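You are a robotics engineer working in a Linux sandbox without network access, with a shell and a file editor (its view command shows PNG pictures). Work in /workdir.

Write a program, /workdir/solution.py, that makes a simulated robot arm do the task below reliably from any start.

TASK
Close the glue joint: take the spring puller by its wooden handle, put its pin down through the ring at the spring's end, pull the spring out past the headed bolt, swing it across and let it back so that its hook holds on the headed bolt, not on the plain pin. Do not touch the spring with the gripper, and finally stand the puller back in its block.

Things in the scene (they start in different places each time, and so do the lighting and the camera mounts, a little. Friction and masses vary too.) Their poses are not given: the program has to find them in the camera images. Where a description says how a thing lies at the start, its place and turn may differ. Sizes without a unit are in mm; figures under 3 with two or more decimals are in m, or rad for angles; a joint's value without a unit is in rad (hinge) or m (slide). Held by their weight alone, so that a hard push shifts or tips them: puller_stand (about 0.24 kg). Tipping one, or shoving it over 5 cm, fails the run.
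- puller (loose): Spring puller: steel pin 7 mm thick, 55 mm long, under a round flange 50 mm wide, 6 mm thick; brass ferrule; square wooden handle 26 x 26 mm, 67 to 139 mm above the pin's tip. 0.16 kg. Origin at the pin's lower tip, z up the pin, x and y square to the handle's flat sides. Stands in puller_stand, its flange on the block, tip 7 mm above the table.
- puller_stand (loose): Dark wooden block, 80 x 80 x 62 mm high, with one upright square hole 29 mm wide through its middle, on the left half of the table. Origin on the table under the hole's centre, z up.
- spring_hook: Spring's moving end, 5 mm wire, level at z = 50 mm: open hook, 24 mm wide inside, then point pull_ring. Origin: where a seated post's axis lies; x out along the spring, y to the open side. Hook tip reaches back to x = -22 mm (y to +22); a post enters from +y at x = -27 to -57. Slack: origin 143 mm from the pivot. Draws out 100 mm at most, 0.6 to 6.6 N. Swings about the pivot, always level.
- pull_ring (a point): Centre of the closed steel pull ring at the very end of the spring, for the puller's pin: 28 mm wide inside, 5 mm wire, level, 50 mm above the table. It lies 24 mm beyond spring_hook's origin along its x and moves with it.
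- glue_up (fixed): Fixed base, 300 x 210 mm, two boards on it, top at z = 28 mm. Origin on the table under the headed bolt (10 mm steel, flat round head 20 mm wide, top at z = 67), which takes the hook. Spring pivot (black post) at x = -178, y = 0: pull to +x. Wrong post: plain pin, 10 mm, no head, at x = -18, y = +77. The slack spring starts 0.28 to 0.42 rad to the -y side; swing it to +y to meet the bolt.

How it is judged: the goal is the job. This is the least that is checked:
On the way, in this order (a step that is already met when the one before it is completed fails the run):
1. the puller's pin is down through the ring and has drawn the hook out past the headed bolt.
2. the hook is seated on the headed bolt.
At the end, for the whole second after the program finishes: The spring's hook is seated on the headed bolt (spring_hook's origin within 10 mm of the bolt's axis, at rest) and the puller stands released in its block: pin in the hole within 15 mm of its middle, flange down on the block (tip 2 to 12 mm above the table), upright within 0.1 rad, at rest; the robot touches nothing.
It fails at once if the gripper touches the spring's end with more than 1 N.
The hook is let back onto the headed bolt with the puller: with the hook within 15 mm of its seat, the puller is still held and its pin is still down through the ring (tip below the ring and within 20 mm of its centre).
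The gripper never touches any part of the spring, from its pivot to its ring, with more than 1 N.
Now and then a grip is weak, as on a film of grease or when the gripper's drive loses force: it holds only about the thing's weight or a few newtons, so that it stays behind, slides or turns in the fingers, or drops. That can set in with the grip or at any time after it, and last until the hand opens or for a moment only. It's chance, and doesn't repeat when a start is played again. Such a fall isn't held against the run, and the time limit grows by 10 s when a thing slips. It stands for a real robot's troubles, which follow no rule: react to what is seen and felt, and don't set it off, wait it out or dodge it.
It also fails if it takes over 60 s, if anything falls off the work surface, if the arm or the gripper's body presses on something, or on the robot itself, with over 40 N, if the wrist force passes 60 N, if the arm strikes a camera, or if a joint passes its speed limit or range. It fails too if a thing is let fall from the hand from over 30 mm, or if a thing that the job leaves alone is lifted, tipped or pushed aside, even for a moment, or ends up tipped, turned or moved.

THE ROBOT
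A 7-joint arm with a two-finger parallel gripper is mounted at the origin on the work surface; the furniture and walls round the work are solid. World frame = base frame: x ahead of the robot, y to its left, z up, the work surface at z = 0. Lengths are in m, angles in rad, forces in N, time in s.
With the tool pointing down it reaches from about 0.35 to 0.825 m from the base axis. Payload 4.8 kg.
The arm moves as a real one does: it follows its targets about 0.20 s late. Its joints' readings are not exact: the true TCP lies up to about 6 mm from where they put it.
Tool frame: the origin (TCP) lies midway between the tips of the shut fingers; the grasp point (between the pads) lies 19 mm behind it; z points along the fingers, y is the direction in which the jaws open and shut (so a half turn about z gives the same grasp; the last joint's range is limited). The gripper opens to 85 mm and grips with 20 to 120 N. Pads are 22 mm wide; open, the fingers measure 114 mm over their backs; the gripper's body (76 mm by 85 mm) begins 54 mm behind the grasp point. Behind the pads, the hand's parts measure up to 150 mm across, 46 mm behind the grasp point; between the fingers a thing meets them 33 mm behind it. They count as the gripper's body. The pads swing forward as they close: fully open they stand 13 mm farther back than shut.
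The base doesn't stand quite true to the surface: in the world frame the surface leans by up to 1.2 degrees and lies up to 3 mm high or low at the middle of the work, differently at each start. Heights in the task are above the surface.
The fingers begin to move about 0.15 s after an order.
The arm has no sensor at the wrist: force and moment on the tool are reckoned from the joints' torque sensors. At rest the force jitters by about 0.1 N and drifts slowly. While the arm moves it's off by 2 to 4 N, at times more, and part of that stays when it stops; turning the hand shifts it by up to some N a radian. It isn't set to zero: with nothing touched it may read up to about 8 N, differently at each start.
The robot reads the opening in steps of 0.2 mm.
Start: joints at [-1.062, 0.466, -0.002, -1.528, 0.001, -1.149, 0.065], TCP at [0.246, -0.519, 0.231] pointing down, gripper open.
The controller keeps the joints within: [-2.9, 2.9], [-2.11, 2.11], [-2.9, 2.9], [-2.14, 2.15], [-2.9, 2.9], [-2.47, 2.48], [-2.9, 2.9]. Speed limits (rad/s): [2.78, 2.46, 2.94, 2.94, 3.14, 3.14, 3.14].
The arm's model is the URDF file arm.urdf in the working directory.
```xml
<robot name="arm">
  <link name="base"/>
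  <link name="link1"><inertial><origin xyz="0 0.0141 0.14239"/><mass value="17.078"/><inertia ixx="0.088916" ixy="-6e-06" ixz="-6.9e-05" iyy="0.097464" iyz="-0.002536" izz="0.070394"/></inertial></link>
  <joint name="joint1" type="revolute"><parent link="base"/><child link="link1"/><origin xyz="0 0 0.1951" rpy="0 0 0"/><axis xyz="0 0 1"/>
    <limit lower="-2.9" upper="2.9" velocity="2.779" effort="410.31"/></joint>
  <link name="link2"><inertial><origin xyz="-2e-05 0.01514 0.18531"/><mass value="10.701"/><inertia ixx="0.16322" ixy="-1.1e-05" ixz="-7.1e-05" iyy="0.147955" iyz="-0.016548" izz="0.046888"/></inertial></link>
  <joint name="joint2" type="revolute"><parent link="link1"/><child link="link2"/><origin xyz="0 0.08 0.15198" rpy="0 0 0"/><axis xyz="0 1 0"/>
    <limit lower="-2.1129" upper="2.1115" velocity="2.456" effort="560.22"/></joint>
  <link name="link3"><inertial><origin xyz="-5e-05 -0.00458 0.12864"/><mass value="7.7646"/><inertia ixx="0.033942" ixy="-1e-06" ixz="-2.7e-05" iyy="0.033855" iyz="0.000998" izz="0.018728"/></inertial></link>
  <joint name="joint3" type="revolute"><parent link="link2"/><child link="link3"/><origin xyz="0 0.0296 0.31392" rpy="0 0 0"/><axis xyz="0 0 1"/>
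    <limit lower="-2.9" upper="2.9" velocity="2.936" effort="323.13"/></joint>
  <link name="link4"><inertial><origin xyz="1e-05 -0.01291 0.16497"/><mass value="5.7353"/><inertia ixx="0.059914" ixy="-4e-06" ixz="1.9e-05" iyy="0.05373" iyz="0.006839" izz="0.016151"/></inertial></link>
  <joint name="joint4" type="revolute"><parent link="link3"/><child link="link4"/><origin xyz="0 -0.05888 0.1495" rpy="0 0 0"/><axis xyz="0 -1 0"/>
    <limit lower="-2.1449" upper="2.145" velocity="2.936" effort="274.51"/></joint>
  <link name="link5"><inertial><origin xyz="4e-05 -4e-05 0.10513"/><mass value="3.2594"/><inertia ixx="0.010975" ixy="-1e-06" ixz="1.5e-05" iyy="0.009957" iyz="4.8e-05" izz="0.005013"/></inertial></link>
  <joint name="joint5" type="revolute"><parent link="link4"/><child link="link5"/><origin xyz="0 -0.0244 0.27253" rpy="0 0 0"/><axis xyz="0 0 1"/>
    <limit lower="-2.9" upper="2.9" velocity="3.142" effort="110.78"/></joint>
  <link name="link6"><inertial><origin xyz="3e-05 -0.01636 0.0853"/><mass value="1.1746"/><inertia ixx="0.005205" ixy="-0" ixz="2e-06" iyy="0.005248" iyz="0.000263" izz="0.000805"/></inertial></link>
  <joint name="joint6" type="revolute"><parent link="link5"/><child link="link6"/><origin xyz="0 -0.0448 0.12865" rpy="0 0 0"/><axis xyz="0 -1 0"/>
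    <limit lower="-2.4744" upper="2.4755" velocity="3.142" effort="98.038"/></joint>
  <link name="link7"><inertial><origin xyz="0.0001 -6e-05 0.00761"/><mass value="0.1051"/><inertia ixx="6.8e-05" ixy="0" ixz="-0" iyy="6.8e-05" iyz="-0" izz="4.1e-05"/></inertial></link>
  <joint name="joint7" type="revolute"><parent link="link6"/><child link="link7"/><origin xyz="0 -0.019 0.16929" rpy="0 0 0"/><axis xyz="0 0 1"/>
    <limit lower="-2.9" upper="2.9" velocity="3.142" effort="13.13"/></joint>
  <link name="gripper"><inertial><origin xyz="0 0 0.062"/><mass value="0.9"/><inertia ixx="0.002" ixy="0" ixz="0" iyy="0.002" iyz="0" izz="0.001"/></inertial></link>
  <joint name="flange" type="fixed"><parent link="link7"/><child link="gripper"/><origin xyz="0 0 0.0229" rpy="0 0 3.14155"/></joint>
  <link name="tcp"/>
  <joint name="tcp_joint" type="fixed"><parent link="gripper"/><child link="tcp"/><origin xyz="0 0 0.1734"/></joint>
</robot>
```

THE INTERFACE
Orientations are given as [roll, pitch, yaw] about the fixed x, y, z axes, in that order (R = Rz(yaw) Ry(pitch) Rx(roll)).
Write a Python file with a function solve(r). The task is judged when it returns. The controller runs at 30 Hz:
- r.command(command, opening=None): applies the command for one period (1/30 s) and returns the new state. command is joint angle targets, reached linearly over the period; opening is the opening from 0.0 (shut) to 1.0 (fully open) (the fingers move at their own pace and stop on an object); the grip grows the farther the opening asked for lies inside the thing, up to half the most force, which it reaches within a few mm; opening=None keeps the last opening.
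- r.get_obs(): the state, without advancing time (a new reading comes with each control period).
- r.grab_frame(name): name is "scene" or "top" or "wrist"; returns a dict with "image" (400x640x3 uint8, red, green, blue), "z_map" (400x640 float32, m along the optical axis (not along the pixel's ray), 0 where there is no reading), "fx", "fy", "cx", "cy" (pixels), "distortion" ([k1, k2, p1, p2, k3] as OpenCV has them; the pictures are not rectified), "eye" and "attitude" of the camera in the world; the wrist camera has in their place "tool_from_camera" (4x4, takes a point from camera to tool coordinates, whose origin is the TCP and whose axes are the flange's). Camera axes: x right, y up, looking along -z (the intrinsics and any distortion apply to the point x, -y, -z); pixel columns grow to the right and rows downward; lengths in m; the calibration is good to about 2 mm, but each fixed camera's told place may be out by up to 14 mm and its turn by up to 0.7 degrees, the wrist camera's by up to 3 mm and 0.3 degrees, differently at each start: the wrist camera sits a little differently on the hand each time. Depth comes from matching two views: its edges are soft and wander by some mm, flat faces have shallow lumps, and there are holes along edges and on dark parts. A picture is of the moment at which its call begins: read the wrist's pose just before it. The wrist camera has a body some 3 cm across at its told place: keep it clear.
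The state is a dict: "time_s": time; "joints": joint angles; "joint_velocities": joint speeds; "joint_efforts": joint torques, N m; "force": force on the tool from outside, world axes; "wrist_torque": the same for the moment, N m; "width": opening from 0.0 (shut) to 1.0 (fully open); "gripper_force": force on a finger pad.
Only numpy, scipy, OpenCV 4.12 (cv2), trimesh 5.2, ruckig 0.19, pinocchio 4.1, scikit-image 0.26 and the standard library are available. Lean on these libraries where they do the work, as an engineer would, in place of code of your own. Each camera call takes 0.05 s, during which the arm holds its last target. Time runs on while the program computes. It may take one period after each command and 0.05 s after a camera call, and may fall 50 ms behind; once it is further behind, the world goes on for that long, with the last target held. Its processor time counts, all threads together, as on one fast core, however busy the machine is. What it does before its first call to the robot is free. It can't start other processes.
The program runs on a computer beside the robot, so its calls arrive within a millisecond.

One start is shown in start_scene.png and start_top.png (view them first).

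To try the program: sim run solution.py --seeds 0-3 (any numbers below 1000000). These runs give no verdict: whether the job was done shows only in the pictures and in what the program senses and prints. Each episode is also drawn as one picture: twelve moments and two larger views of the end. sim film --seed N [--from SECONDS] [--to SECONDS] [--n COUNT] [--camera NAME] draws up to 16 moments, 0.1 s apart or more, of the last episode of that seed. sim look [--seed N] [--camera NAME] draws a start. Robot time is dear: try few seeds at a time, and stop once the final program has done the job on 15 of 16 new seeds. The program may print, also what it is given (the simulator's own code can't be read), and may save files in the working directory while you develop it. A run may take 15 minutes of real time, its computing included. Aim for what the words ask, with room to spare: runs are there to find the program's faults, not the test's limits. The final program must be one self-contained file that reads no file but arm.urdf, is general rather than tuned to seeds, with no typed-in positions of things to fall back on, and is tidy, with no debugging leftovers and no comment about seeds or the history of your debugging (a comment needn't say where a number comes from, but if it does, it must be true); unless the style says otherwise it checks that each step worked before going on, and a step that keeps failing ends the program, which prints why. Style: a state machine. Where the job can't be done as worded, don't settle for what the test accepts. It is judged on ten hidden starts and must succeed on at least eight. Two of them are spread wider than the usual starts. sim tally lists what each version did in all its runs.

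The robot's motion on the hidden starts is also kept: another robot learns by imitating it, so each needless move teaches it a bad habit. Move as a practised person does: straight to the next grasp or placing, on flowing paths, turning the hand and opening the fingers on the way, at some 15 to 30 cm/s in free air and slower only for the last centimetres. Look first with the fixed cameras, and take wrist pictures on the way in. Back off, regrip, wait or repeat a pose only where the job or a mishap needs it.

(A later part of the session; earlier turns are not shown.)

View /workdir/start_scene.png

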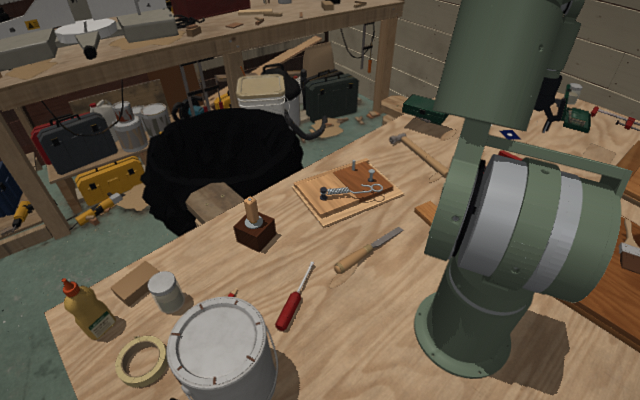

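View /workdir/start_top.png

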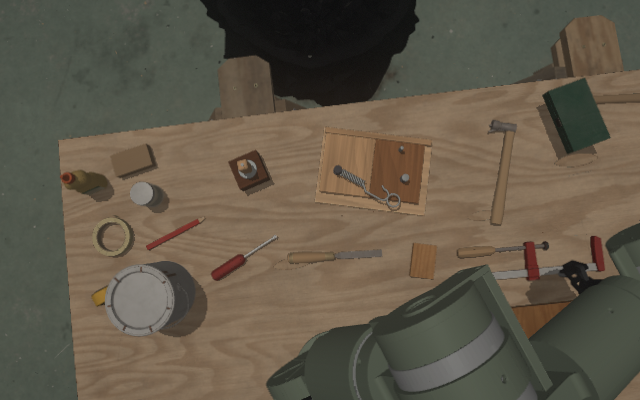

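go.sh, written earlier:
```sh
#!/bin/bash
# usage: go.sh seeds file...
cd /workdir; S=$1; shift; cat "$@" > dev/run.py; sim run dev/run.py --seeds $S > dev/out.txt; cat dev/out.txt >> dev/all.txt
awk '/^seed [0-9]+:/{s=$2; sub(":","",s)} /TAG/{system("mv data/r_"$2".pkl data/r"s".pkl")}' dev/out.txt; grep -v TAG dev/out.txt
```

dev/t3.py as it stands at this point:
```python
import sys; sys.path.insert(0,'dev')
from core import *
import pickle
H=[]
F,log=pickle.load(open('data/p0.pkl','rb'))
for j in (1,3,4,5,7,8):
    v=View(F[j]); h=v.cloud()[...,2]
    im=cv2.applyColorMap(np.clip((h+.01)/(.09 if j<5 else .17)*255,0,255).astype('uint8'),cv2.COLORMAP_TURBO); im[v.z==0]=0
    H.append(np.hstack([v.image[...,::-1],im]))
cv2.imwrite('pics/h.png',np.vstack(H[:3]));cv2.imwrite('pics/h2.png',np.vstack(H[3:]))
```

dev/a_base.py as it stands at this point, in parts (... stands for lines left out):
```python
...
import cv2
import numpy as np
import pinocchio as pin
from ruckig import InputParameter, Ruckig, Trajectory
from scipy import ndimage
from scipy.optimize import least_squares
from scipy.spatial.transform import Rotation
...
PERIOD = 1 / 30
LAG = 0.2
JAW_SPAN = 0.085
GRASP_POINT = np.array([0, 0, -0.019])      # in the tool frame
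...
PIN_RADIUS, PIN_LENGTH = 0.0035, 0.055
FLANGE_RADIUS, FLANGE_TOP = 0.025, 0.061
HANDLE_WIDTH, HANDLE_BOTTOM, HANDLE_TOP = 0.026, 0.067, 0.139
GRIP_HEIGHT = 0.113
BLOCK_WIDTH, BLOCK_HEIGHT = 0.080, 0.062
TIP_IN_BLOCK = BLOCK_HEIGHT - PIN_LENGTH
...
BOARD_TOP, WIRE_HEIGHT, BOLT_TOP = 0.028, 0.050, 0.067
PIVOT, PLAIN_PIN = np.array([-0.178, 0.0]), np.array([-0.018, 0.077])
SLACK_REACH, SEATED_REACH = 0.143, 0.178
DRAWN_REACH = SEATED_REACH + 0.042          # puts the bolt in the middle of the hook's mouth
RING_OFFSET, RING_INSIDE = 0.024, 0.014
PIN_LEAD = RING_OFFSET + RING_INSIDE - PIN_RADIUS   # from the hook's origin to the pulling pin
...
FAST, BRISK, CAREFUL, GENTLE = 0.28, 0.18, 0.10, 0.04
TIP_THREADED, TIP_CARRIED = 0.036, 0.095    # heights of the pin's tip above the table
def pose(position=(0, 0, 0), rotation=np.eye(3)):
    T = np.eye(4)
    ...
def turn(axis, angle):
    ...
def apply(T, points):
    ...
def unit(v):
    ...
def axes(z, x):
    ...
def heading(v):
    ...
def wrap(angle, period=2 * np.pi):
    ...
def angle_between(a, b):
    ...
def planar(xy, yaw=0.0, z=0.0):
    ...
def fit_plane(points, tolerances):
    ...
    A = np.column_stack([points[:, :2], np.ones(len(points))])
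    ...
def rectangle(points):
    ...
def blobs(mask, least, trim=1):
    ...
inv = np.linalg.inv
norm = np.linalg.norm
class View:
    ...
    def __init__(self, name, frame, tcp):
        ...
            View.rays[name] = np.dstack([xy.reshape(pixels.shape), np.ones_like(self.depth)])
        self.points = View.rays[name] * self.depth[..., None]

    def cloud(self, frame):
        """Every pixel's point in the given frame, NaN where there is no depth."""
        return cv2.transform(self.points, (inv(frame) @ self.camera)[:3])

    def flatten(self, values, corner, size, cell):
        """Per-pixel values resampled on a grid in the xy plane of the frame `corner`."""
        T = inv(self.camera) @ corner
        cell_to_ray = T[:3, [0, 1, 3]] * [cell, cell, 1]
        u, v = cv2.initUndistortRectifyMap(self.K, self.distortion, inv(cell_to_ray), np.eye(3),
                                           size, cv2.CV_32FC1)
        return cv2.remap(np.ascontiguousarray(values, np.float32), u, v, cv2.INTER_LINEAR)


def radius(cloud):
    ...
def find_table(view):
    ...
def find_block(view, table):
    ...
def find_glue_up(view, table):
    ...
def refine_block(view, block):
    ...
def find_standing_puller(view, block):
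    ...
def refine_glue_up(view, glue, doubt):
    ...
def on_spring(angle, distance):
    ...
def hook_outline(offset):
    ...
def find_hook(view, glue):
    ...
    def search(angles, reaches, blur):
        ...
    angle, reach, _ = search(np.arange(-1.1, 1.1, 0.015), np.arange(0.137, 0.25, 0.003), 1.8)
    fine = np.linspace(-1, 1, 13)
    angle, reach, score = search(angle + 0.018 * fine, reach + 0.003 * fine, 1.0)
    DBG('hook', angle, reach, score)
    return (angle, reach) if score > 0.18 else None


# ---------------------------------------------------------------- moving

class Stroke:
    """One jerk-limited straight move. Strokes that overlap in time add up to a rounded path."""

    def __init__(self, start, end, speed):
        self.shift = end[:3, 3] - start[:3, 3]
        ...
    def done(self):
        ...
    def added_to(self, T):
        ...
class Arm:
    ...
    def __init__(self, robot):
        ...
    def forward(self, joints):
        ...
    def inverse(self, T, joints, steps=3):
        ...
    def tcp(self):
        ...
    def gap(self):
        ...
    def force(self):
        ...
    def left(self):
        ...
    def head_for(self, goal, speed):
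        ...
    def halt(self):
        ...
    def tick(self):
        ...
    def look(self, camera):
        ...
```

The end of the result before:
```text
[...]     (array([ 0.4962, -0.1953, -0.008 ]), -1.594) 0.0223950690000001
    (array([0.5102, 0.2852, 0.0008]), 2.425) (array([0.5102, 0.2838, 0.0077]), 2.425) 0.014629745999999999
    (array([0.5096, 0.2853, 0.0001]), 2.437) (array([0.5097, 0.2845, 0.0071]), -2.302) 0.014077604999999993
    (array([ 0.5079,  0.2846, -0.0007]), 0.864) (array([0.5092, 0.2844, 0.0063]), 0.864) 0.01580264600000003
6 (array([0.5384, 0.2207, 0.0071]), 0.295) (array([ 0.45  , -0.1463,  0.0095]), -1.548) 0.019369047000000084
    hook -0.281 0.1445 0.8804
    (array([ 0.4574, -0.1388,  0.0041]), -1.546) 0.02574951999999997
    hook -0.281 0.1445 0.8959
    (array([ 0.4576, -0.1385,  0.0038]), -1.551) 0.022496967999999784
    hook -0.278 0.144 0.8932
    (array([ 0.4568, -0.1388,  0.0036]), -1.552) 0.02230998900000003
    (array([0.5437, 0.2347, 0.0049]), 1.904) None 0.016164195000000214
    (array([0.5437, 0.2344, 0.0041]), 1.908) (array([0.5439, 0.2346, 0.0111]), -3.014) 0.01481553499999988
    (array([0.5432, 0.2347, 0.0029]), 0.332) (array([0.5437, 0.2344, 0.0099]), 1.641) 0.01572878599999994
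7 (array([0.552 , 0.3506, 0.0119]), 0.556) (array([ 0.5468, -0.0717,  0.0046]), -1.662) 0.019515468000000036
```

```bash
cd /workdir; dev/go.sh 0-3 dev/a_base.py dev/b_proto.py dev/rec.py
```

```text
seed 0: ran (19.22 s)
  peaks (forces smoothed over 0.04 s; joint_speed as a share of its limit): {'wrist_N': 42.45, 'joint_speed': 0.2}
  printed:
     0.05 [0.6121 0.3556 0.0091] [ 0.5167 -0.223   0.0026] -1.7699
     3.30 [0.6069 0.3592 0.0081] [0.6056 0.3591 0.0151] 0.3444
     3.72 [0.6052 0.3599 0.0062] [0.6065 0.3592 0.0132] 0.3896
     8.00 hook -0.296 0.143 0.8836
     8.00 [ 0.5204 -0.2178 -0.0009] -1.7659
     9.02 hook -0.308 0.146 0.4248
     9.02 False [ 0.5203 -0.2198 -0.0002] -1.7601
    10.03 hook -0.224 0.1955 0.5653
    10.03 False [ 0.52   -0.2204  0.0001] -1.7601
    10.88 hook -0.011 0.219 0.5284
    10.88 False [ 0.5189 -0.2208 -0.0004] -1.7601
    12.00 hook 0.019 0.1795 0.4259
    12.00 True [ 0.5189 -0.2208 -0.0004] -1.7601
    12.85 hook 0.025 0.1785 0.5128
    14.70 [0.607  0.3592 0.0071]
    17.77 [0.0038 0.0057 0.007  1.    ]
seed 1: stopped at 15.11 s: the force at the wrist passed 60 N (15.11 s)
  peaks (forces smoothed over 0.04 s; joint_speed as a share of its limit): {'wrist_N': 65.74, 'joint_speed': 0.33}
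  printed:
     0.05 [ 0.5086  0.3065 -0.003 ] [ 0.5148 -0.152  -0.0067] -1.2507
     3.03 [0.5186 0.2966 0.001 ] [0.5197 0.2958 0.008 ] -0.3731
     3.42 [ 0.5176  0.2968 -0.0004] [0.5186 0.2963 0.0065] -0.4285
     7.30 hook -0.368 0.1435 0.8293
     7.30 [ 0.5311 -0.164  -0.0009] -1.2192
     8.25 hook -0.38 0.146 0.4185
     8.25 False [ 0.531  -0.1658 -0.0005] -1.2132
     9.30 hook -0.26 0.1975 0.5419
     9.30 False [ 0.5301 -0.1668 -0.0008] -1.2132
    10.12 hook -0.047 0.2175 0.5499
    10.12 False [ 0.5292 -0.1667 -0.0014] -1.2132
    11.23 hook 0.019 0.1805 0.4383
    11.23 True [ 0.5292 -0.1667 -0.0014] -1.2132
    12.08 hook 0.019 0.1805 0.5332
    13.50 [ 0.519   0.295  -0.0002]
seed 2: stopped at 15.08 s: the force at the wrist passed 60 N (15.08 s)
  peaks (forces smoothed over 0.04 s; joint_speed as a share of its limit): {'wrist_N': 62.02, 'joint_speed': 0.33}
  printed:
     0.05 [0.5472 0.3206 0.0142] [ 0.5107 -0.1246  0.0062] -1.728
     3.10 [0.5356 0.3223 0.0036] [0.5355 0.3221 0.0106] -0.4785
     3.55 [0.5344 0.3234 0.0023] [0.5349 0.3226 0.0093] -0.5066
     7.30 hook -0.332 0.1425 0.8526
     7.30 [ 0.5051 -0.1228 -0.004 ] -1.7166
     8.25 hook -0.338 0.1455 0.5433
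     8.25 False [ 0.5053 -0.1247 -0.0037] -1.7109
     9.30 hook -0.266 0.2 0.5463
     9.30 False [ 0.5052 -0.1255 -0.0038] -1.7109
    10.15 hook -0.053 0.2195 0.546
    10.15 False [ 0.5047 -0.1251 -0.0044] -1.7109
    11.27 hook 0.004 0.1795 0.4698
    11.27 True [ 0.5047 -0.1251 -0.0044] -1.7109
    12.12 hook 0.004 0.1795 0.5509
    13.50 [0.5355 0.3224 0.0026]
seed 3: stopped at 15.92 s: the force at the wrist passed 60 N (15.92 s)
  peaks (forces smoothed over 0.04 s; joint_speed as a share of its limit): {'wrist_N': 61.39, 'joint_speed': 0.25}
  printed:
     0.05 [0.5008 0.356  0.0023] [ 0.5605 -0.1765  0.004 ] -1.4704
     3.20 [ 0.5036  0.3771 -0.0001] [0.5034 0.3747 0.0068] -0.0725
     3.65 [ 0.5026  0.3767 -0.0019] [0.5026 0.3757 0.0051] -0.0827
     7.70 hook -0.407 0.143 0.9067
     7.70 [ 0.5714 -0.1636 -0.0044] -1.4274
     8.72 hook -0.407 0.1445 0.5265
     8.72 False [ 0.5701 -0.1649 -0.0034] -1.4328
     9.77 hook -0.275 0.198 0.5495
     9.77 False [ 0.5696 -0.1645 -0.0034] -1.4329
    10.62 hook -0.053 0.2215 0.5575
    10.62 False [ 0.5695 -0.1638 -0.0039] -1.4329
    11.73 hook 0.004 0.1805 0.485
    11.73 True [ 0.5695 -0.1638 -0.0039] -1.4329
    12.58 hook 0.004 0.181 0.5583
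    14.30 [ 0.5047  0.3753 -0.0013]
seed 0 drawn, picture: /workdir/pics/film_17_0.png
seed 1 drawn, picture: /workdir/pics/film_17_1.png
seed 2 drawn, picture: /workdir/pics/film_17_2.png
seed 3 drawn, picture: /workdir/pics/film_17_3.png
4 run
```

```bash
cd /workdir; cat > dev/lib.py <<'E'
import pickle,sys,time
exec(open('dev/a_base.py').read())
def DBG(*a): print('   ',*[np.round(x,4) if not isinstance(x,str) else x for x in a])
np.set_printoptions(precision=1,suppress=True,linewidth=200)
class _F:
    def get_obs(s): return {'joints':np.zeros(7),'time_s':0,'force':np.zeros(3),'width':1}
A=Arm(_F())
def load(s):
    log,fr=pickle.load(open(f'data/r{s}.pkl','rb')); V=[]
    for n,o,f in fr:
        v=View(n,f,A.forward(o['joints'])); v.t=o['time_s']; v.name=n; v.obs=o; V.append(v)
    return log,V
def trace(s,a,b,k=2):
    log,V=load(s)
    for q,o,st in [l for l in log if a<=l[2]['time_s']<=b][::k]:
        c=A.forward(q)[:3,3]*1e3; p=A.forward(st['joints'])[:3,3]*1e3
        print('%.2f'%st['time_s'],p,c-p,'F',st['force'],'M',st['wrist_torque']*10,'w %.1f g %.1f o %.2f'%(st['width']*85,st['gripper_force'],o))
def sheet(s,idx=None,dep=False,cols=3):
    log,V=load(s); I=[]
    for i,v in enumerate(V):
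        if idx is not None and i not in idx and i-len(V) not in idx: continue
        im=v.image[...,::-1].copy(); cv2.putText(im,'%d t=%.2f'%(i,v.t),(5,20),0,.6,(255,255,255),2); I.append(im)
        if dep:
            z=(v.cloud(v.tcp)[...,2]+.06)/.18 if v.name=='wrist' else (v.cloud(np.eye(4))[...,2]+.01)/.12
            d=cv2.applyColorMap(np.clip(np.nan_to_num(z)*255,0,255).astype('uint8'),cv2.COLORMAP_TURBO); d[np.isnan(z)]=0; I.append(d)
    while len(I)%cols: I.append(0*I[0])
    cv2.imwrite('pics/h.png',np.vstack([np.hstack(I[i:i+cols]) for i in range(0,len(I),cols)]))
E
ls data; python -c "
exec(open('dev/lib.py').read()); trace(0,4,6.4); trace(0,8.5,12.5,5); trace(0,15.2,17.4,2); sheet(0,[3,4,5,6,7,8,9,11],True,4)"
```

View /workdir/pics/h.png

View /workdir/pics/film_17_1.png

```text
p0.pkl
p1.pkl
p4.pkl
p5.pkl
p6.pkl
r0.pkl
s0.pkl
s1.pkl
s2.pkl
s3.pkl
s4.pkl
s5.pkl
s6.pkl
s7.pkl
4.02 [600.4 353.2 192.7] [  5.1   2.2 -22.6] F [-5.7  0.9 -1.8] M [-0.7  9.8  3. ] w 59.5 g 0.0 o 0.70
4.08 [601.  355.1 188.4] [  4.7   0.5 -30.3] F [-5.5 -0.7 -2. ] M [-2.8  8.8  2.6] w 59.5 g 0.0 o 0.70
4.15 [604.  356.2 181.6] [  1.9  -0.3 -35.5] F [-5.  -0.  -1.7] M [-1.4  8.3  2.5] w 59.5 g 0.0 o 0.70
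4.22 [608.  356.7 173.4] [ -2.   -0.5 -39.2] F [-3.1 -1.  -1.9] M [-3.2  5.9  1.9] w 59.5 g 0.0 o 0.70
4.28 [609.9 356.7 162.3] [ -3.7  -0.2 -39.1] F [-4.4 -1.8 -3.3] M [-5.1  8.   2.6] w 59.5 g 0.0 o 0.70
4.35 [609.4 356.5 149. ] [ -3.    0.2 -34.5] F [-6.2 -3.4 -5.5] M [-8.5 10.4  3.3] w 59.5 g 0.0 o 0.70
4.42 [608.3 356.5 135.9] [ -1.9   0.4 -26.5] F [-5.5 -0.9 -3.9] M [-3.8  9.1  2.9] w 59.5 g 0.0 o 0.70
4.48 [607.2 356.4 124.1] [ -0.7   0.5 -16.6] F [-5.1 -1.2 -1.4] M [-2.4  8.7  2.6] w 59.5 g 0.0 o 0.70
4.55 [606.1 356.1 114.8] [ 0.4  0.7 -7.6] F [-5.2 -2.  -2.7] M [-4.6  8.6  2.6] w 59.5 g 0.0 o 0.70
4.62 [605.8 355.8 108.9] [ 0.7  1.1 -1.8] F [-7.1 -1.9 -3. ] M [-4.2 11.7  3.5] w 59.5 g 0.0 o 0.70
4.68 [606.3 355.3 106.5] [0.2 1.5 0.6] F [-6.6 -1.9 -3.3] M [-4.6 10.9  3.3] w 59.5 g 0.0 o 0.00
4.75 [606.9 354.7 106.2] [-0.4  2.2  0.9] F [-5.7 -2.2 -2.5] M [-4.9 10.   3.1] w 59.5 g 0.0 o 0.00
4.82 [606.1 354.7 105.8] [0.4 2.2 1.4] F [-5.8 -2.1 -3.2] M [-5.   9.8  3. ] w 53.7 g 0.0 o 0.00
4.88 [604.7 354.9 105.3] [1.8 2.  1.9] F [-5.7 -2.1 -3.3] M [-5.2  9.4  2.9] w 44.0 g 0.0 o 0.00
4.95 [603.7 354.7 104.9] [2.8 2.2 2.2] F [-5.8 -1.7 -4.3] M [-4.9  9.4  2.9] w 33.9 g 0.0 o 0.00
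5.02 [603.6 354.8 105.2] [2.9 2.1 2. ] F [-6.6 -2.5 -4.7] M [-5.7 10.7  3.1] w 25.2 g 59.2 o 0.00
5.08 [604.5 355.3 106.1] [2.  1.6 1. ] F [-5.7 -2.2 -4.7] M [-5.5  9.4  3. ] w 25.2 g 58.9 o 0.00
5.15 [605.5 355.9 107.2] [ 1.   1.  -0.1] F [-6.6 -2.8 -4.8] M [-6.7 10.9  3.5] w 25.2 g 58.9 o 0.00
5.22 [606.5 356.5 108.1] [ 0.   0.3 -1. ] F [-6.7 -3.3 -3.5] M [-6.8 11.5  3.7] w 25.2 g 58.9 o 0.00
5.33 [607.  356.8 109. ] [-0.5  0.  -1.6] F [-6.4 -2.8 -4.9] M [-6.6 10.7  3.5] w 25.2 g 58.9 o 0.00
5.40 [607.  356.9 109.1] [-0.5 -0.1  0.2] F [-6.3 -2.7 -4.6] M [-6.4 10.6  3.3] w 25.2 g 58.9 o 0.00
5.47 [606.9 357.  108.9] [-0.4 -0.3  5.5] F [-6.4 -2.9 -4.3] M [-6.6 10.8  3.4] w 25.2 g 54.3 o 0.00
5.53 [607.  357.4 109.1] [-0.5 -1.  13.9] F [-6.1 -3.5 -5.2] M [-7.7 10.   3.3] w 25.4 g 47.4 o 0.00
5.60 [607.2 357.9 110.2] [-0.7 -1.7 23.9] F [-5.8 -1.9 -4.8] M [-5.2 10.   3.2] w 25.4 g 46.9 o 0.00
5.67 [605.5 356.7 112.6] [ 1.  -0.8 33.4] F [-4.2 -2.9 -5.6] M [-6.6  6.8  2.3] w 25.4 g 46.8 o 0.00
5.73 [604.4 355.9 118.7] [ 2.1 -0.2 39.3] F [-4.2 -3.2 -4.7] M [-6.7  7.1  2.2] w 25.4 g 46.8 o 0.00
5.80 [604.5 355.6 129.2] [ 2.  -0.3 40.8] F [-6.2 -1.  -6.7] M [-4.1 10.2  3.1] w 25.4 g 46.8 o 0.00
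5.87 [605.6 355.7 143. ] [ 0.9 -0.7 38.1] F [-3.7 -1.5 -4.3] M [-4.1  6.   2. ] w 25.4 g 46.8 o 0.00
5.98 [607.5 356.1 168.7] [-1.1 -1.4 24. ] F [-5.6 -0.3 -3.5] M [-2.   9.4  2.8] w 25.4 g 46.8 o 0.00
6.05 [608.5 356.3 181. ] [-2.6 -3.8 15.6] F [-5.8 -1.2 -4.5] M [-4.2  9.7  3.2] w 25.4 g 46.8 o 0.00
6.12 [608.6 356.1 189.7] [-4.1 -8.4  7.3] F [-5.  -0.9 -5.8] M [-4.5  8.4  2.7] w 25.4 g 46.8 o 0.00
6.18 [608.  355.  194.5] [ -5.7 -15.7   2.3] F [-3.9 -0.9 -4.5] M [-4.2  6.6  2.1] w 25.4 g 46.8 o 0.00
6.25 [607.8 352.6 196.7] [ -8.7 -25.1   0. ] F [-4.1 -1.2 -5.5] M [-5.   7.1  2.3] w 25.4 g 46.8 o 0.00
6.32 [606.6 347.6 197.8] [-11.6 -35.1  -1.3] F [-3.7  0.5 -3.4] M [-1.   7.3  2.6] w 25.4 g 46.8 o 0.00
6.38 [602.4 339.5 196.5] [-12.1 -44.3  -0.2] F [-3.7 -0.7 -3.1] M [-3.1  6.5  2.1] w 25.4 g 46.8 o 0.00
8.50 [ 467.7 -189.2  177.9] [ 7.2 -4.2 -9. ] F [-1.8  1.7 -4.1] M [2.1 4.  1.4] w 25.4 g 46.8 o 0.00
8.67 [ 473.3 -193.5  168.2] [  1.8   0.5 -15. ] F [-5.   1.2 -4.4] M [0.9 9.  2.4] w 25.4 g 46.8 o 0.00
8.83 [ 480.9 -194.1  159.3] [ -5.7   1.3 -22.6] F [-2.9  1.5 -3.3] M [1.6 6.2 1.9] w 25.4 g 46.8 o 0.00
9.05 [ 475.4 -192.5  136.1] [-0.3 -0.2 -6.9] F [-5.  -0.3 -5.5] M [-2.1  9.4  2. ] w 25.4 g 46.8 o 0.00
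9.22 [ 474.  -192.7  128. ] [-2.2 -9.3  1.1] F [-3.5  0.9 -3.5] M [0.5 6.5 1.6] w 25.4 g 46.8 o 0.00
9.38 [ 471.8 -200.2  127.8] [ -5.7 -17.4   1.1] F [-1.8  2.5 -5.3] M [2.  4.3 1.3] w 25.4 g 46.8 o 0.00
9.55 [ 465.4 -214.8  127.8] [ -5.  -18.5   1. ] F [-2.7  2.2 -4.8] M [3.5 5.  1.7] w 25.4 g 46.7 o 0.00
9.72 [ 458.4 -229.6  127.8] [ -3.7 -19.4   0.9] F [-2.5  2.  -5.6] M [3.7 3.9 1.2] w 25.4 g 46.7 o 0.00
9.88 [ 456.2 -246.   129.4] [ -7.1 -18.6  -0.9] F [-2.2  3.3 -3.8] M [7.9 3.2 1.7] w 25.4 g 46.6 o 0.00
10.10 [ 448.8 -266.4  128.3] [ -3.3 -11.    0.1] F [-0.7  6.7 -1.4] M [15.7 -0.5  2.2] w 25.2 g 59.8 o 0.00
10.27 [ 446.  -275.6  127.8] [11.2 -5.8  0.7] F [-1.1  4.4 -4. ] M [10.8  0.2  1.4] w 25.2 g 59.9 o 0.00
10.43 [ 456.  -280.1  129.5] [17.  -6.6 -0.8] F [-1.8  6.  -6.3] M [13.4  2.5  2.2] w 25.2 g 59.7 o 0.00
10.60 [ 471.8 -285.4  128.8] [16.9 -6.6  0. ] F [-2.1  5.7 -3.1] M [13.8  3.   2.4] w 25.2 g 59.8 o 0.00
10.77 [ 486.5 -290.7  127.5] [16.  -5.8  1.5] F [-3.6  6.5 -2.7] M [15.1  5.6  2.8] w 25.2 g 59.9 o 0.00
10.98 [ 502.8 -296.3  127.3] [2.2 1.2 1.6] F [-1.7  6.2 -4.8] M [14.2  3.7  2.1] w 25.2 g 59.9 o 0.00
11.15 [ 504.7 -296.7  126.8] [ 2.1 12.4  2.2] F [-3.6  5.5 -5. ] M [13.   6.1  2.3] w 25.2 g 59.9 o 0.00
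11.32 [ 508.  -289.9  127.3] [ 0.9 17.1  1.8] F [-4.   3.7 -5.7] M [9.4 8.6 2.1] w 25.2 g 60.0 o 0.00
11.48 [ 509.2 -274.8  128. ] [ 1.6 13.5  1.1] F [-3.2  4.  -6.7] M [8.6 6.1 1.8] w 25.2 g 59.9 o 0.00
11.65 [ 511.7 -262.   130.1] [ 0.9 11.7 -0.9] F [-4.   3.2 -3.8] M [7.  8.3 1.9] w 25.2 g 59.9 o 0.00
11.82 [ 513.3 -252.2  130. ] [-0.2  4.2 -0.8] F [-2.   0.9 -4.9] M [-0.1  4.6  1.1] w 25.2 g 60.0 o 0.00
12.03 [ 513.1 -248.6  129.3] [-0.   0.6 -0. ] F [-1.1 -0.  -5.5] M [-1.8  3.1  0.5] w 25.2 g 60.0 o 0.00
12.20 [ 513.  -248.6  129.2] [0.  0.5 7.3] F [-1.1  0.3 -5.5] M [-1.2  3.1  0.5] w 25.2 g 60.0 o 0.00
12.37 [ 510.7 -247.5  132.9] [ 2.1 -0.9 28.2] F [-2.9  1.2 -3.7] M [1.3 5.7 1.8] w 25.2 g 60.0 o 0.00
15.20 [601.8 351.2 193.1] [ 3.3  4.4 -9.1] F [-3.6 -0.2 -2.5] M [-1.3  6.5  1.4] w 25.2 g 60.0 o 0.00
15.27 [602.5 354.2 191.6] [  2.5   1.7 -17.7] F [-3.3  0.1 -3.2] M [-1.2  6.7  1.6] w 25.2 g 60.0 o 0.00
15.33 [602.  355.4 189. ] [  3.1   0.7 -26.7] F [-4.5 -0.2 -3.6] M [-1.2  7.4  1.5] w 25.2 g 60.0 o 0.00
15.40 [605.8 357.8 185.5] [ -0.7  -1.4 -35.3] F [-4.   0.6 -4.3] M [-1.1  8.2  2. ] w 25.2 g 60.0 o 0.00
15.47 [609.3 358.6 178.9] [ -4.2  -1.9 -40.1] F [-4.4  1.6 -3.2] M [0.9 9.  2.6] w 25.2 g 60.0 o 0.00
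15.53 [609.9 357.5 167.5] [ -4.8  -0.6 -38.1] F [-2.8 -0.2 -4.2] M [-2.   6.4  1.4] w 25.2 g 60.0 o 0.00
15.60 [608.5 356.2 153.9] [ -3.4   0.8 -30.5] F [-3.7  0.3 -4. ] M [0.1 6.3 1.5] w 25.2 g 61.1 o 0.00
15.67 [607.  355.5 140.6] [ -1.9   1.6 -20.2] F [-2.   1.5 -6.4] M [0.8 4.6 1.2] w 25.2 g 61.1 o 0.00
15.73 [605.7 355.  129.7] [ -0.6   2.2 -11.5] F [-1.3  0.6 -4.6] M [0.  2.8 0.6] w 25.2 g 61.1 o 0.00
15.80 [604.7 355.2 122.1] [ 0.4  2.1 -6.6] F [-3.8  1.7 -6.2] M [1.2 7.4 2. ] w 25.2 g 61.1 o 0.00
15.87 [604.4 355.8 118. ] [ 0.7  1.5 -5.1] F [-5.   1.7 -4.3] M [1.8 8.9 2.5] w 25.2 g 61.1 o 0.00
15.93 [605.1 356.5 116.4] [ 0.   0.9 -6.2] F [-4.5  3.1 -4.6] M [3.9 8.6 2.7] w 25.2 g 61.1 o 0.00
16.00 [605.8 357.1 115.7] [-0.7  0.3 -8.1] F [-4.4  2.6 -3.9] M [3.1 8.3 2.6] w 25.2 g 61.1 o 0.00
16.07 [606.3 357.6 114.8] [-1.2 -0.1 -8.5] F [-4.1  2.3 -3.7] M [2.7 7.8 2.4] w 25.2 g 61.1 o 0.00
16.13 [606.4 357.8 113.1] [-1.3 -0.3 -6.9] F [-4.6  2.3 -3.7] M [2.7 8.5 2.6] w 25.2 g 61.1 o 0.00
16.20 [606.  357.7 110.7] [-0.9 -0.2 -4.6] F [-3.3  1.1 -4. ] M [0.8 6.4 1.7] w 25.2 g 61.1 o 0.00
16.27 [605.5 357.5 108.4] [-0.4 -0.  -2.2] F [-3.7  1.4 -2.6] M [2.1 6.8 2. ] w 25.2 g 61.1 o 0.00
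16.38 [605.5 357.2 106.6] [-0.4  0.3 -0.4] F [-4.7  6.  44.7] M [14.6 16.   1.9] w 25.2 g 67.0 o 0.70
16.45 [605.4 357.3 106.6] [-0.3  0.2 -0.4] F [-2.7  4.5 41.5] M [10.7 10.8  1.8] w 25.2 g 66.8 o 0.70
16.52 [605.1 357.1 106.4] [ 0.   0.3 -0.2] F [-4.8  0.1 -0.1] M [-0.3  8.4  2.1] w 26.6 g 0.0 o 0.70
16.58 [604.6 357.2 106. ] [0.5 0.2 0.2] F [-4.7  0.7 -2.8] M [0.2 8.  2. ] w 36.0 g 0.0 o 0.70
16.65 [604.4 357.1 105.7] [0.7 0.4 0.5] F [-4.6  1.5 -2.7] M [1.6 8.2 2.4] w 45.8 g 0.0 o 0.70
16.72 [604.2 356.8 105.3] [0.9 0.6 0.8] F [-4.7  1.8 -2.8] M [1.5 8.7 2.6] w 55.7 g 0.0 o 0.70
16.78 [603.9 356.7 105. ] [1.2 0.8 1.1] F [-4.4  1.5 -3.3] M [1.2 8.2 2.3] w 59.5 g 0.0 o 0.70
16.85 [603.6 356.5 104.7] [1.5 0.9 1.5] F [-4.2  1.7 -2.8] M [1.5 7.7 2.2] w 59.5 g 0.0 o 0.70
16.92 [603.4 356.4 104.5] [1.7 1.  2.6] F [-3.4  0.9 -2.8] M [0.3 6.4 1.6] w 59.5 g 0.0 o 0.70
16.98 [603.2 356.3 104.4] [1.9 1.  6.1] F [-3.4  0.6 -3. ] M [-0.4  6.6  1.6] w 59.5 g 0.0 o 0.70
17.05 [603.1 356.3 104.4] [ 2.   0.9 12.9] F [-3.6  0.7 -2.7] M [0.2 6.5 1.7] w 59.5 g 0.0 o 0.70
17.12 [603.5 356.6 105.3] [ 1.6  0.3 22. ] F [-3.1  1.  -2.7] M [0.2 6.1 1.7] w 59.5 g 0.0 o 0.70
17.18 [602.7 356.  107.5] [ 2.4  0.7 31.5] F [-3.6  1.2 -4.8] M [0.3 7.  1.9] w 59.5 g 0.0 o 0.70
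17.25 [602.2 355.6 112.8] [ 2.9  0.8 38.2] F [-4.2  0.  -5.3] M [-1.8  7.8  1.7] w 59.5 g 0.0 o 0.70
17.32 [602.4 355.5 122.3] [ 2.7  0.6 40.7] F [-4.2  0.4 -4.7] M [-1.   7.9  1.8] w 59.5 g 0.0 o 0.70
17.38 [603.3 355.8 135.5] [ 1.7  0.  38.6] F [-2.4 -0.9 -4.4] M [-3.2  5.   0.8] w 59.5 g 0.0 o 0.70
```

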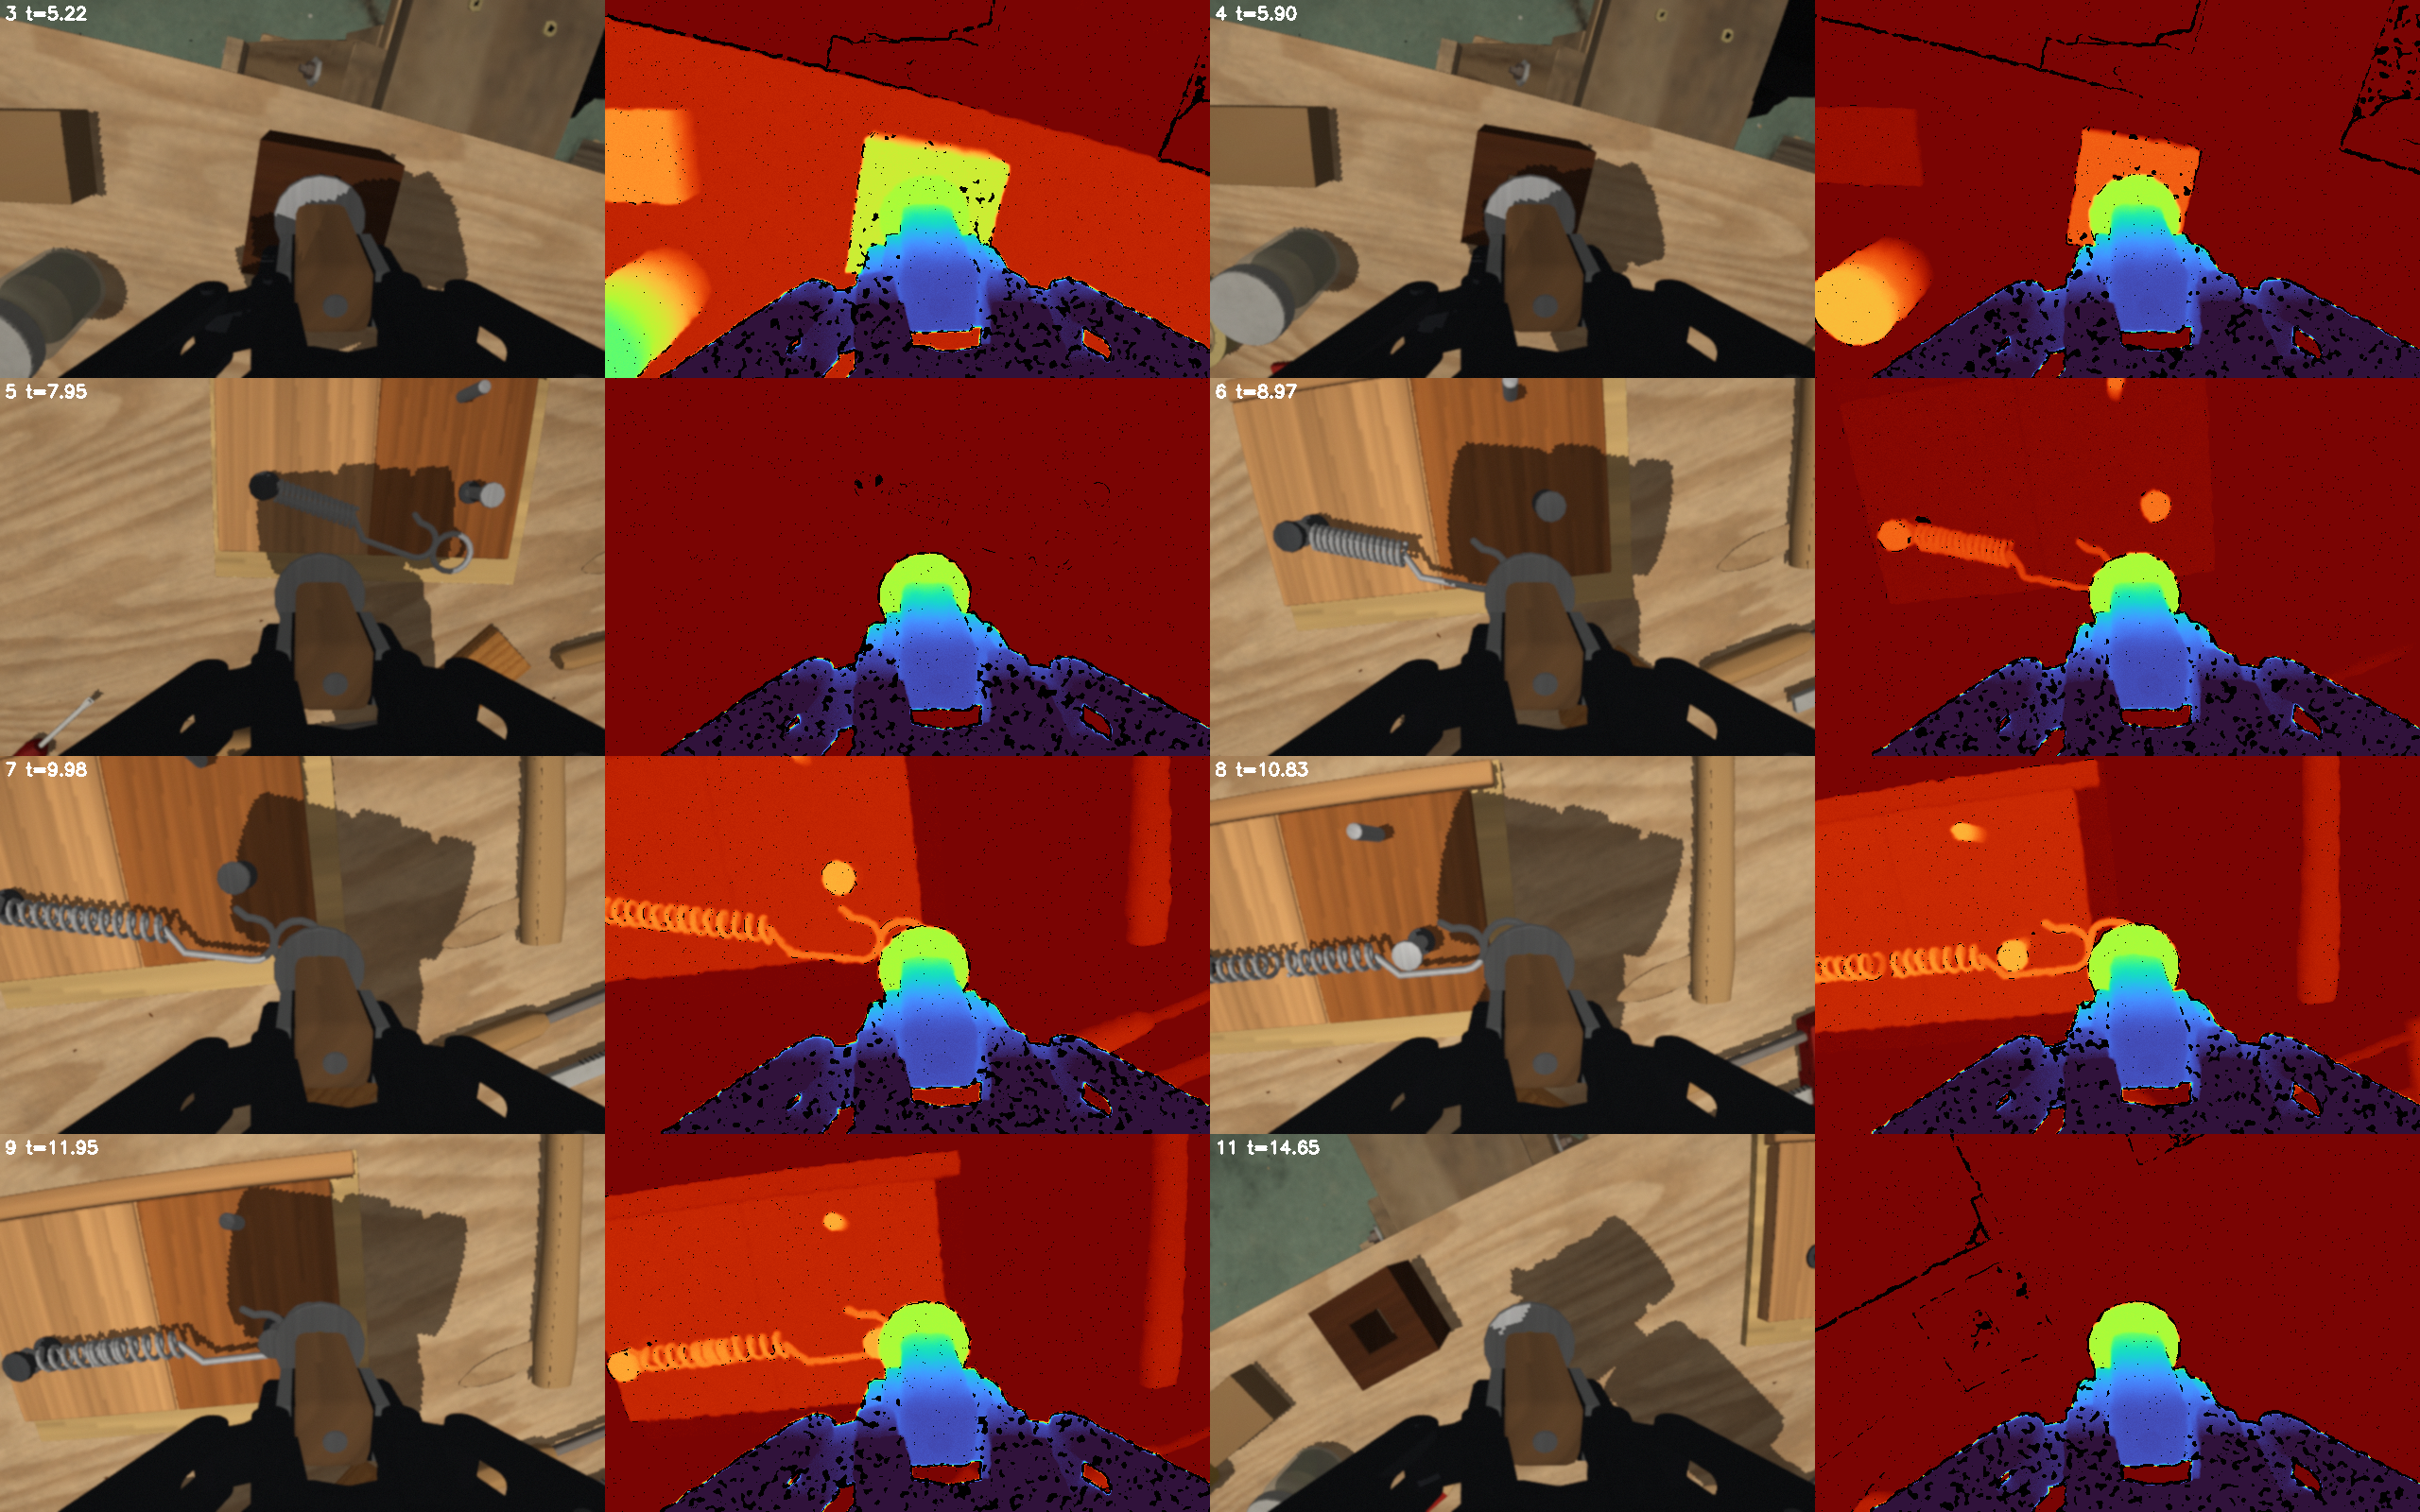

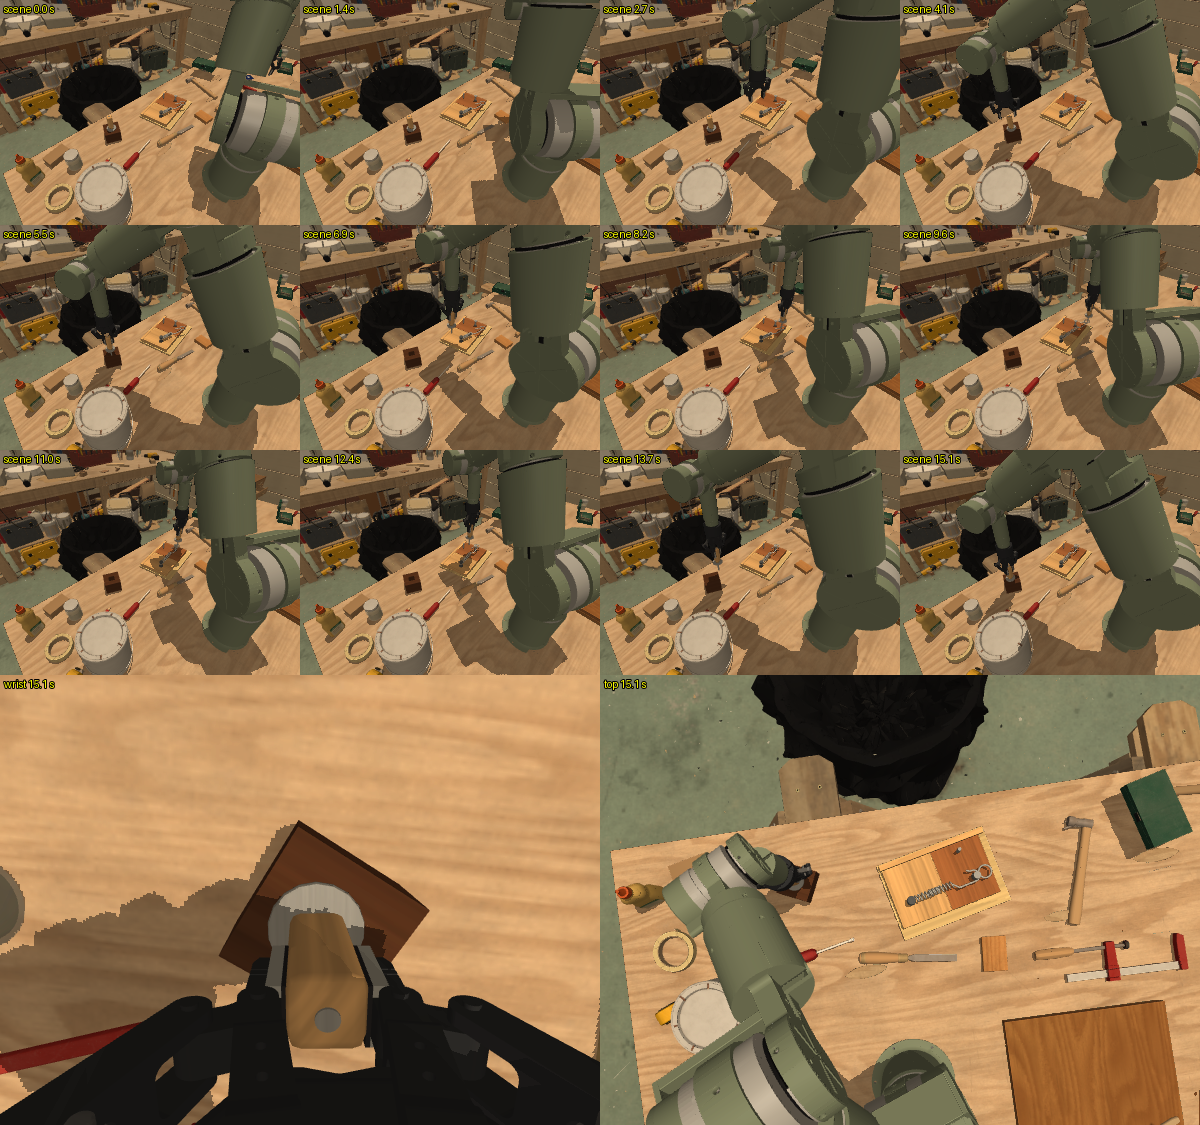

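```bash
cd /workdir; python - <<'E'
s=open('dev/a_base.py').read()
s=s.replace('''    def flatten(self''','''    def sample(self, values, points):
        """Per-pixel values where these camera-frame points (rows x columns x 3) appear; NaN outside."""
        x, y = points[..., 0] / points[..., 2], points[..., 1] / points[..., 2]
        r2 = np.minimum(x * x + y * y, 2)
        k1, k2, _, _, k3 = self.distortion.tolist()
        scale = 1 + r2 * (k1 + r2 * (k2 + r2 * k3))
        u, v = x * scale * self.K[0, 0] + self.K[0, 2], y * scale * self.K[1, 1] + self.K[1, 2]
        return cv2.remap(values.astype(np.float32), u.astype(np.float32), v.astype(np.float32),
                         cv2.INTER_NEAREST, borderValue=np.nan)

    def flatten(self''')
s=s.replace('''# ---------------------------------------------------------------- moving''','''def puller_distance(points):
    """Signed distance to the puller's surface, for points in its frame."""
    def upright(side, bottom, top):
        end = abs(points[..., 2] - (bottom + top) / 2) - (top - bottom) / 2
        return np.hypot(np.maximum(side, 0), np.maximum(end, 0)) + np.minimum(np.maximum(side, end), 0)

    r = radius(points)
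    return np.minimum.reduce([upright(r - PIN_RADIUS, 0, HANDLE_BOTTOM),
                              upright(r - FLANGE_RADIUS, PIN_LENGTH, FLANGE_TOP),
                              upright(abs(points[..., :2]).max(-1) - HANDLE_WIDTH / 2, HANDLE_BOTTOM, HANDLE_TOP)])


def puller_surface():
    """Sample points on the puller and their outward normals."""
    samples = []
    for quarter in range(4):
        side = [((HANDLE_WIDTH / 2, y, z), (1, 0, 0))
                for y in (-0.007, 0.007) for z in np.linspace(0.075, 0.133, 7)]
        side += [((PIN_RADIUS, 0, z), (1, 0, 0)) for z in (0.008, 0.020, 0.032, 0.044)]
        side += [((x, x, HANDLE_TOP), (0, 0, 1)) for x in (0.004, 0.009)]
        for angle in np.radians([0, 30, 60]):
            c, s = np.cos(angle), np.sin(angle)
            side += [((0.022 * c, 0.022 * s, FLANGE_TOP), (0, 0, 1)),
                     ((0.022 * c, 0.022 * s, PIN_LENGTH), (0, 0, -1)),
                     ((0.024 * c, 0.024 * s, 0.058), (c, s, 0))]
        samples.append(apply(turn('z', quarter * np.pi / 2), side))
    samples = np.concatenate(samples).astype(np.float32)
    return samples[:, 0], samples[:, 1]


SURFACE, NORMALS = puller_surface()


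def rate_pullers(view, poses, weight):
    """How well the depth bears out each pose, -1 to 1. `weight` says which pixels may be the puller's."""
    T = (inv(view.camera) @ np.asarray(poses)).astype(np.float32)
    rotations = T[:, :3, :3].transpose(0, 2, 1)
    points = SURFACE @ rotations + T[:, None, :3, 3]
    facing = np.einsum('ijk,ijk->ij', NORMALS @ rotations, points) < -0.25 * points[..., 2]
    beyond = view.sample(view.depth, points) - points[..., 2]
    votes = (abs(beyond) < 0.005) * np.nan_to_num(view.sample(weight, points)) - (beyond > 0.010)
    return (votes * facing).sum(1) / np.maximum(facing.sum(1), 1)


def fit_puller(points, guess, stiffness):
    """Nudge a puller pose onto the nearby points. `stiffness` holds back shifts and turns in its frame."""
    grip = pose([0, 0, GRIP_HEIGHT])
    local = apply(inv(guess), points)

    def nudge(x):
        return grip @ pose(x[:3], pin.exp3(10 * x[3:])) @ inv(grip)

    x = np.zeros(6)
    for gate in (0.007, 0.004):
        near = local[abs(puller_distance(apply(inv(nudge(x)), local))) < gate]
        near = near[::len(near) // 400 + 1]
        x = least_squares(lambda x: np.r_[puller_distance(apply(inv(nudge(x)), near)), x * stiffness],
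                          x, loss='soft_l1', f_scale=0.001, x_scale=0.003, max_nfev=8).x
    return guess @ nudge(x)


def find_held_puller(view, expected):
    """The puller's pose in the tool frame, allowing for a slide or a turn between the pads, or None."""
    cloud = view.cloud(view.tcp)
    between_pads = (abs(cloud[..., 1] - expected[1, 3]) < 0.009) & (cloud[..., 2] > -0.055)
    mine = (between_pads | (cloud[..., 2] > 0.012)) & (cloud[..., 2] < 0.09) & (radius(cloud) < 0.10)
    points = cloud[::2, ::2][mine[::2, ::2]]

    def refined(guess):
        hold = fit_puller(points, guess, np.array([0.3, 0.3, 0.3, 100, 0.3, 100]))
        DBG('hold', hold[:3, 3], pin.log3(expected[:3, :3].T @ hold[:3, :3]), rate_pullers(view, [view.tcp @ hold], mine)[0])
        return hold if rate_pullers(view, [view.tcp @ hold], mine)[0] > 0.35 else None

    hold = refined(expected)
    if hold is None:
        turned = np.array([pose(GRASP_POINT) @ turn('y', angle) @ pose(-GRASP_POINT) @ expected
                           for angle in np.arange(-1.0, 1.01, 0.08)])
        slides = np.array([pose([x, 0, z]) for x in np.arange(-0.012, 0.013, 0.004)
                           for z in np.arange(-0.044, 0.013, 0.004)])
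        guesses = (turned[:, None] @ slides).reshape(-1, 4, 4)
        hold = refined(guesses[rate_pullers(view, view.tcp @ guesses, mine).argmax()])
    return hold


# ---------------------------------------------------------------- moving''')
open('dev/a_base.py','w').write(s)
E
cat > dev/t6.py <<'E'
exec(open('dev/lib.py').read())
np.set_printoptions(precision=4)
HOLD = inv(pose([0,0,GRIP_HEIGHT])@turn('x',np.pi)@pose(-GRASP_POINT))
log,V=load(0)
for v in V[3:13]:
    t=time.process_time(); h=find_held_puller(v,HOLD); print(v.t,time.process_time()-t)
for d in (pose([0,0,.005]),pose([0,0,.009]),pose([0,0,.02]),pose([.0,0,.113])@turn('y',.15)@pose([0,0,-.113]),pose([.0,0,.113])@turn('y',-.4)@pose([0,0,-.103])):
    t=time.process_time(); h=find_held_puller(V[5],HOLD@d); print(h[:3,2:].T.ravel(),time.process_time()-t)
print(find_held_puller(V[13],HOLD))
E
OMP_NUM_THREADS=1 OPENBLAS_NUM_THREADS=1 python dev/t6.py
```

```text
    hold [ 0.0031 -0.0006  0.0939] [-0.     -0.0067  0.    ] 0.7105
5.2167 0.026856981000000002
    hold [0.0025 0.001  0.0936] [-0.     -0.0018  0.    ] 0.7105
5.9 0.023510609000000016
    hold [0.0024 0.0015 0.0937] [ 0.     -0.0016 -0.    ] 0.6579
7.95 0.020580667999999913
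    hold [0.0025 0.0007 0.0936] [ 0.     -0.0019  0.    ] 0.7105
8.9667 0.02090159800000002
    hold [ 0.0078 -0.0019  0.0939] [ 0.     -0.0462  0.    ] 0.6923
9.9833 0.019521946999999984
    hold [0.0104 0.0007 0.0939] [ 0.     -0.0667  0.    ] 0.6667
10.8333 0.019903728000000065
    hold [0.0105 0.0005 0.0937] [ 0.     -0.0679  0.    ] 0.6923
11.95 0.023869899000000028
    hold [ 0.0099 -0.      0.0939] [ 0.     -0.0621 -0.    ] 0.6667
12.8 0.02012670800000005
    hold [0.0106 0.0004 0.0938] [ 0.    -0.069 -0.   ] 0.6667
14.65 0.023104267999999983
    hold [ 0.0105 -0.0001  0.094 ] [ 0.     -0.0668  0.    ] 0.6923
16.3 0.023940920000000032
    hold [0.0025 0.0014 0.0937] [ 0.    -0.002 -0.   ] 0.6579
[-0.002   0.     -1.      0.0025  0.0014  0.0937] 0.01944029700000005
    hold [ 0.0048 -0.0056  0.0877] [-0.     -0.0246 -0.    ] -0.0789
    hold [0.0024 0.0014 0.0937] [ 0.     -0.0016 -0.    ] 0.6579
[-0.0016  0.     -1.      0.0024  0.0014  0.0937] 0.061551633000000106
    hold [ 0.0055 -0.0065  0.0804] [-0.     -0.0329 -0.    ] -0.2308
    hold [0.0024 0.0015 0.0937] [ 0.     -0.0011 -0.    ] 0.6579
[-0.0011  0.     -1.      0.0024  0.0015  0.0937] 0.06609952600000013
    hold [0.0024 0.0014 0.0937] [ 0.     -0.1515  0.    ] 0.6579
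[-0.0015  0.     -1.      0.0024  0.0014  0.0937] 0.01971849800000003
    hold [ 0.0032 -0.0008  0.0936] [ 0.      0.3909 -0.    ] 0.7105
[-0.0091  0.     -1.      0.0032 -0.0008  0.0936] 0.023148128999999962
    hold [-0.0089 -0.0024  0.0939] [-0.      0.0501  0.    ] -0.7632
    hold [-0.1313  0.0004  0.0525] [ 0.      0.9885 -0.    ] -0.4
None
```

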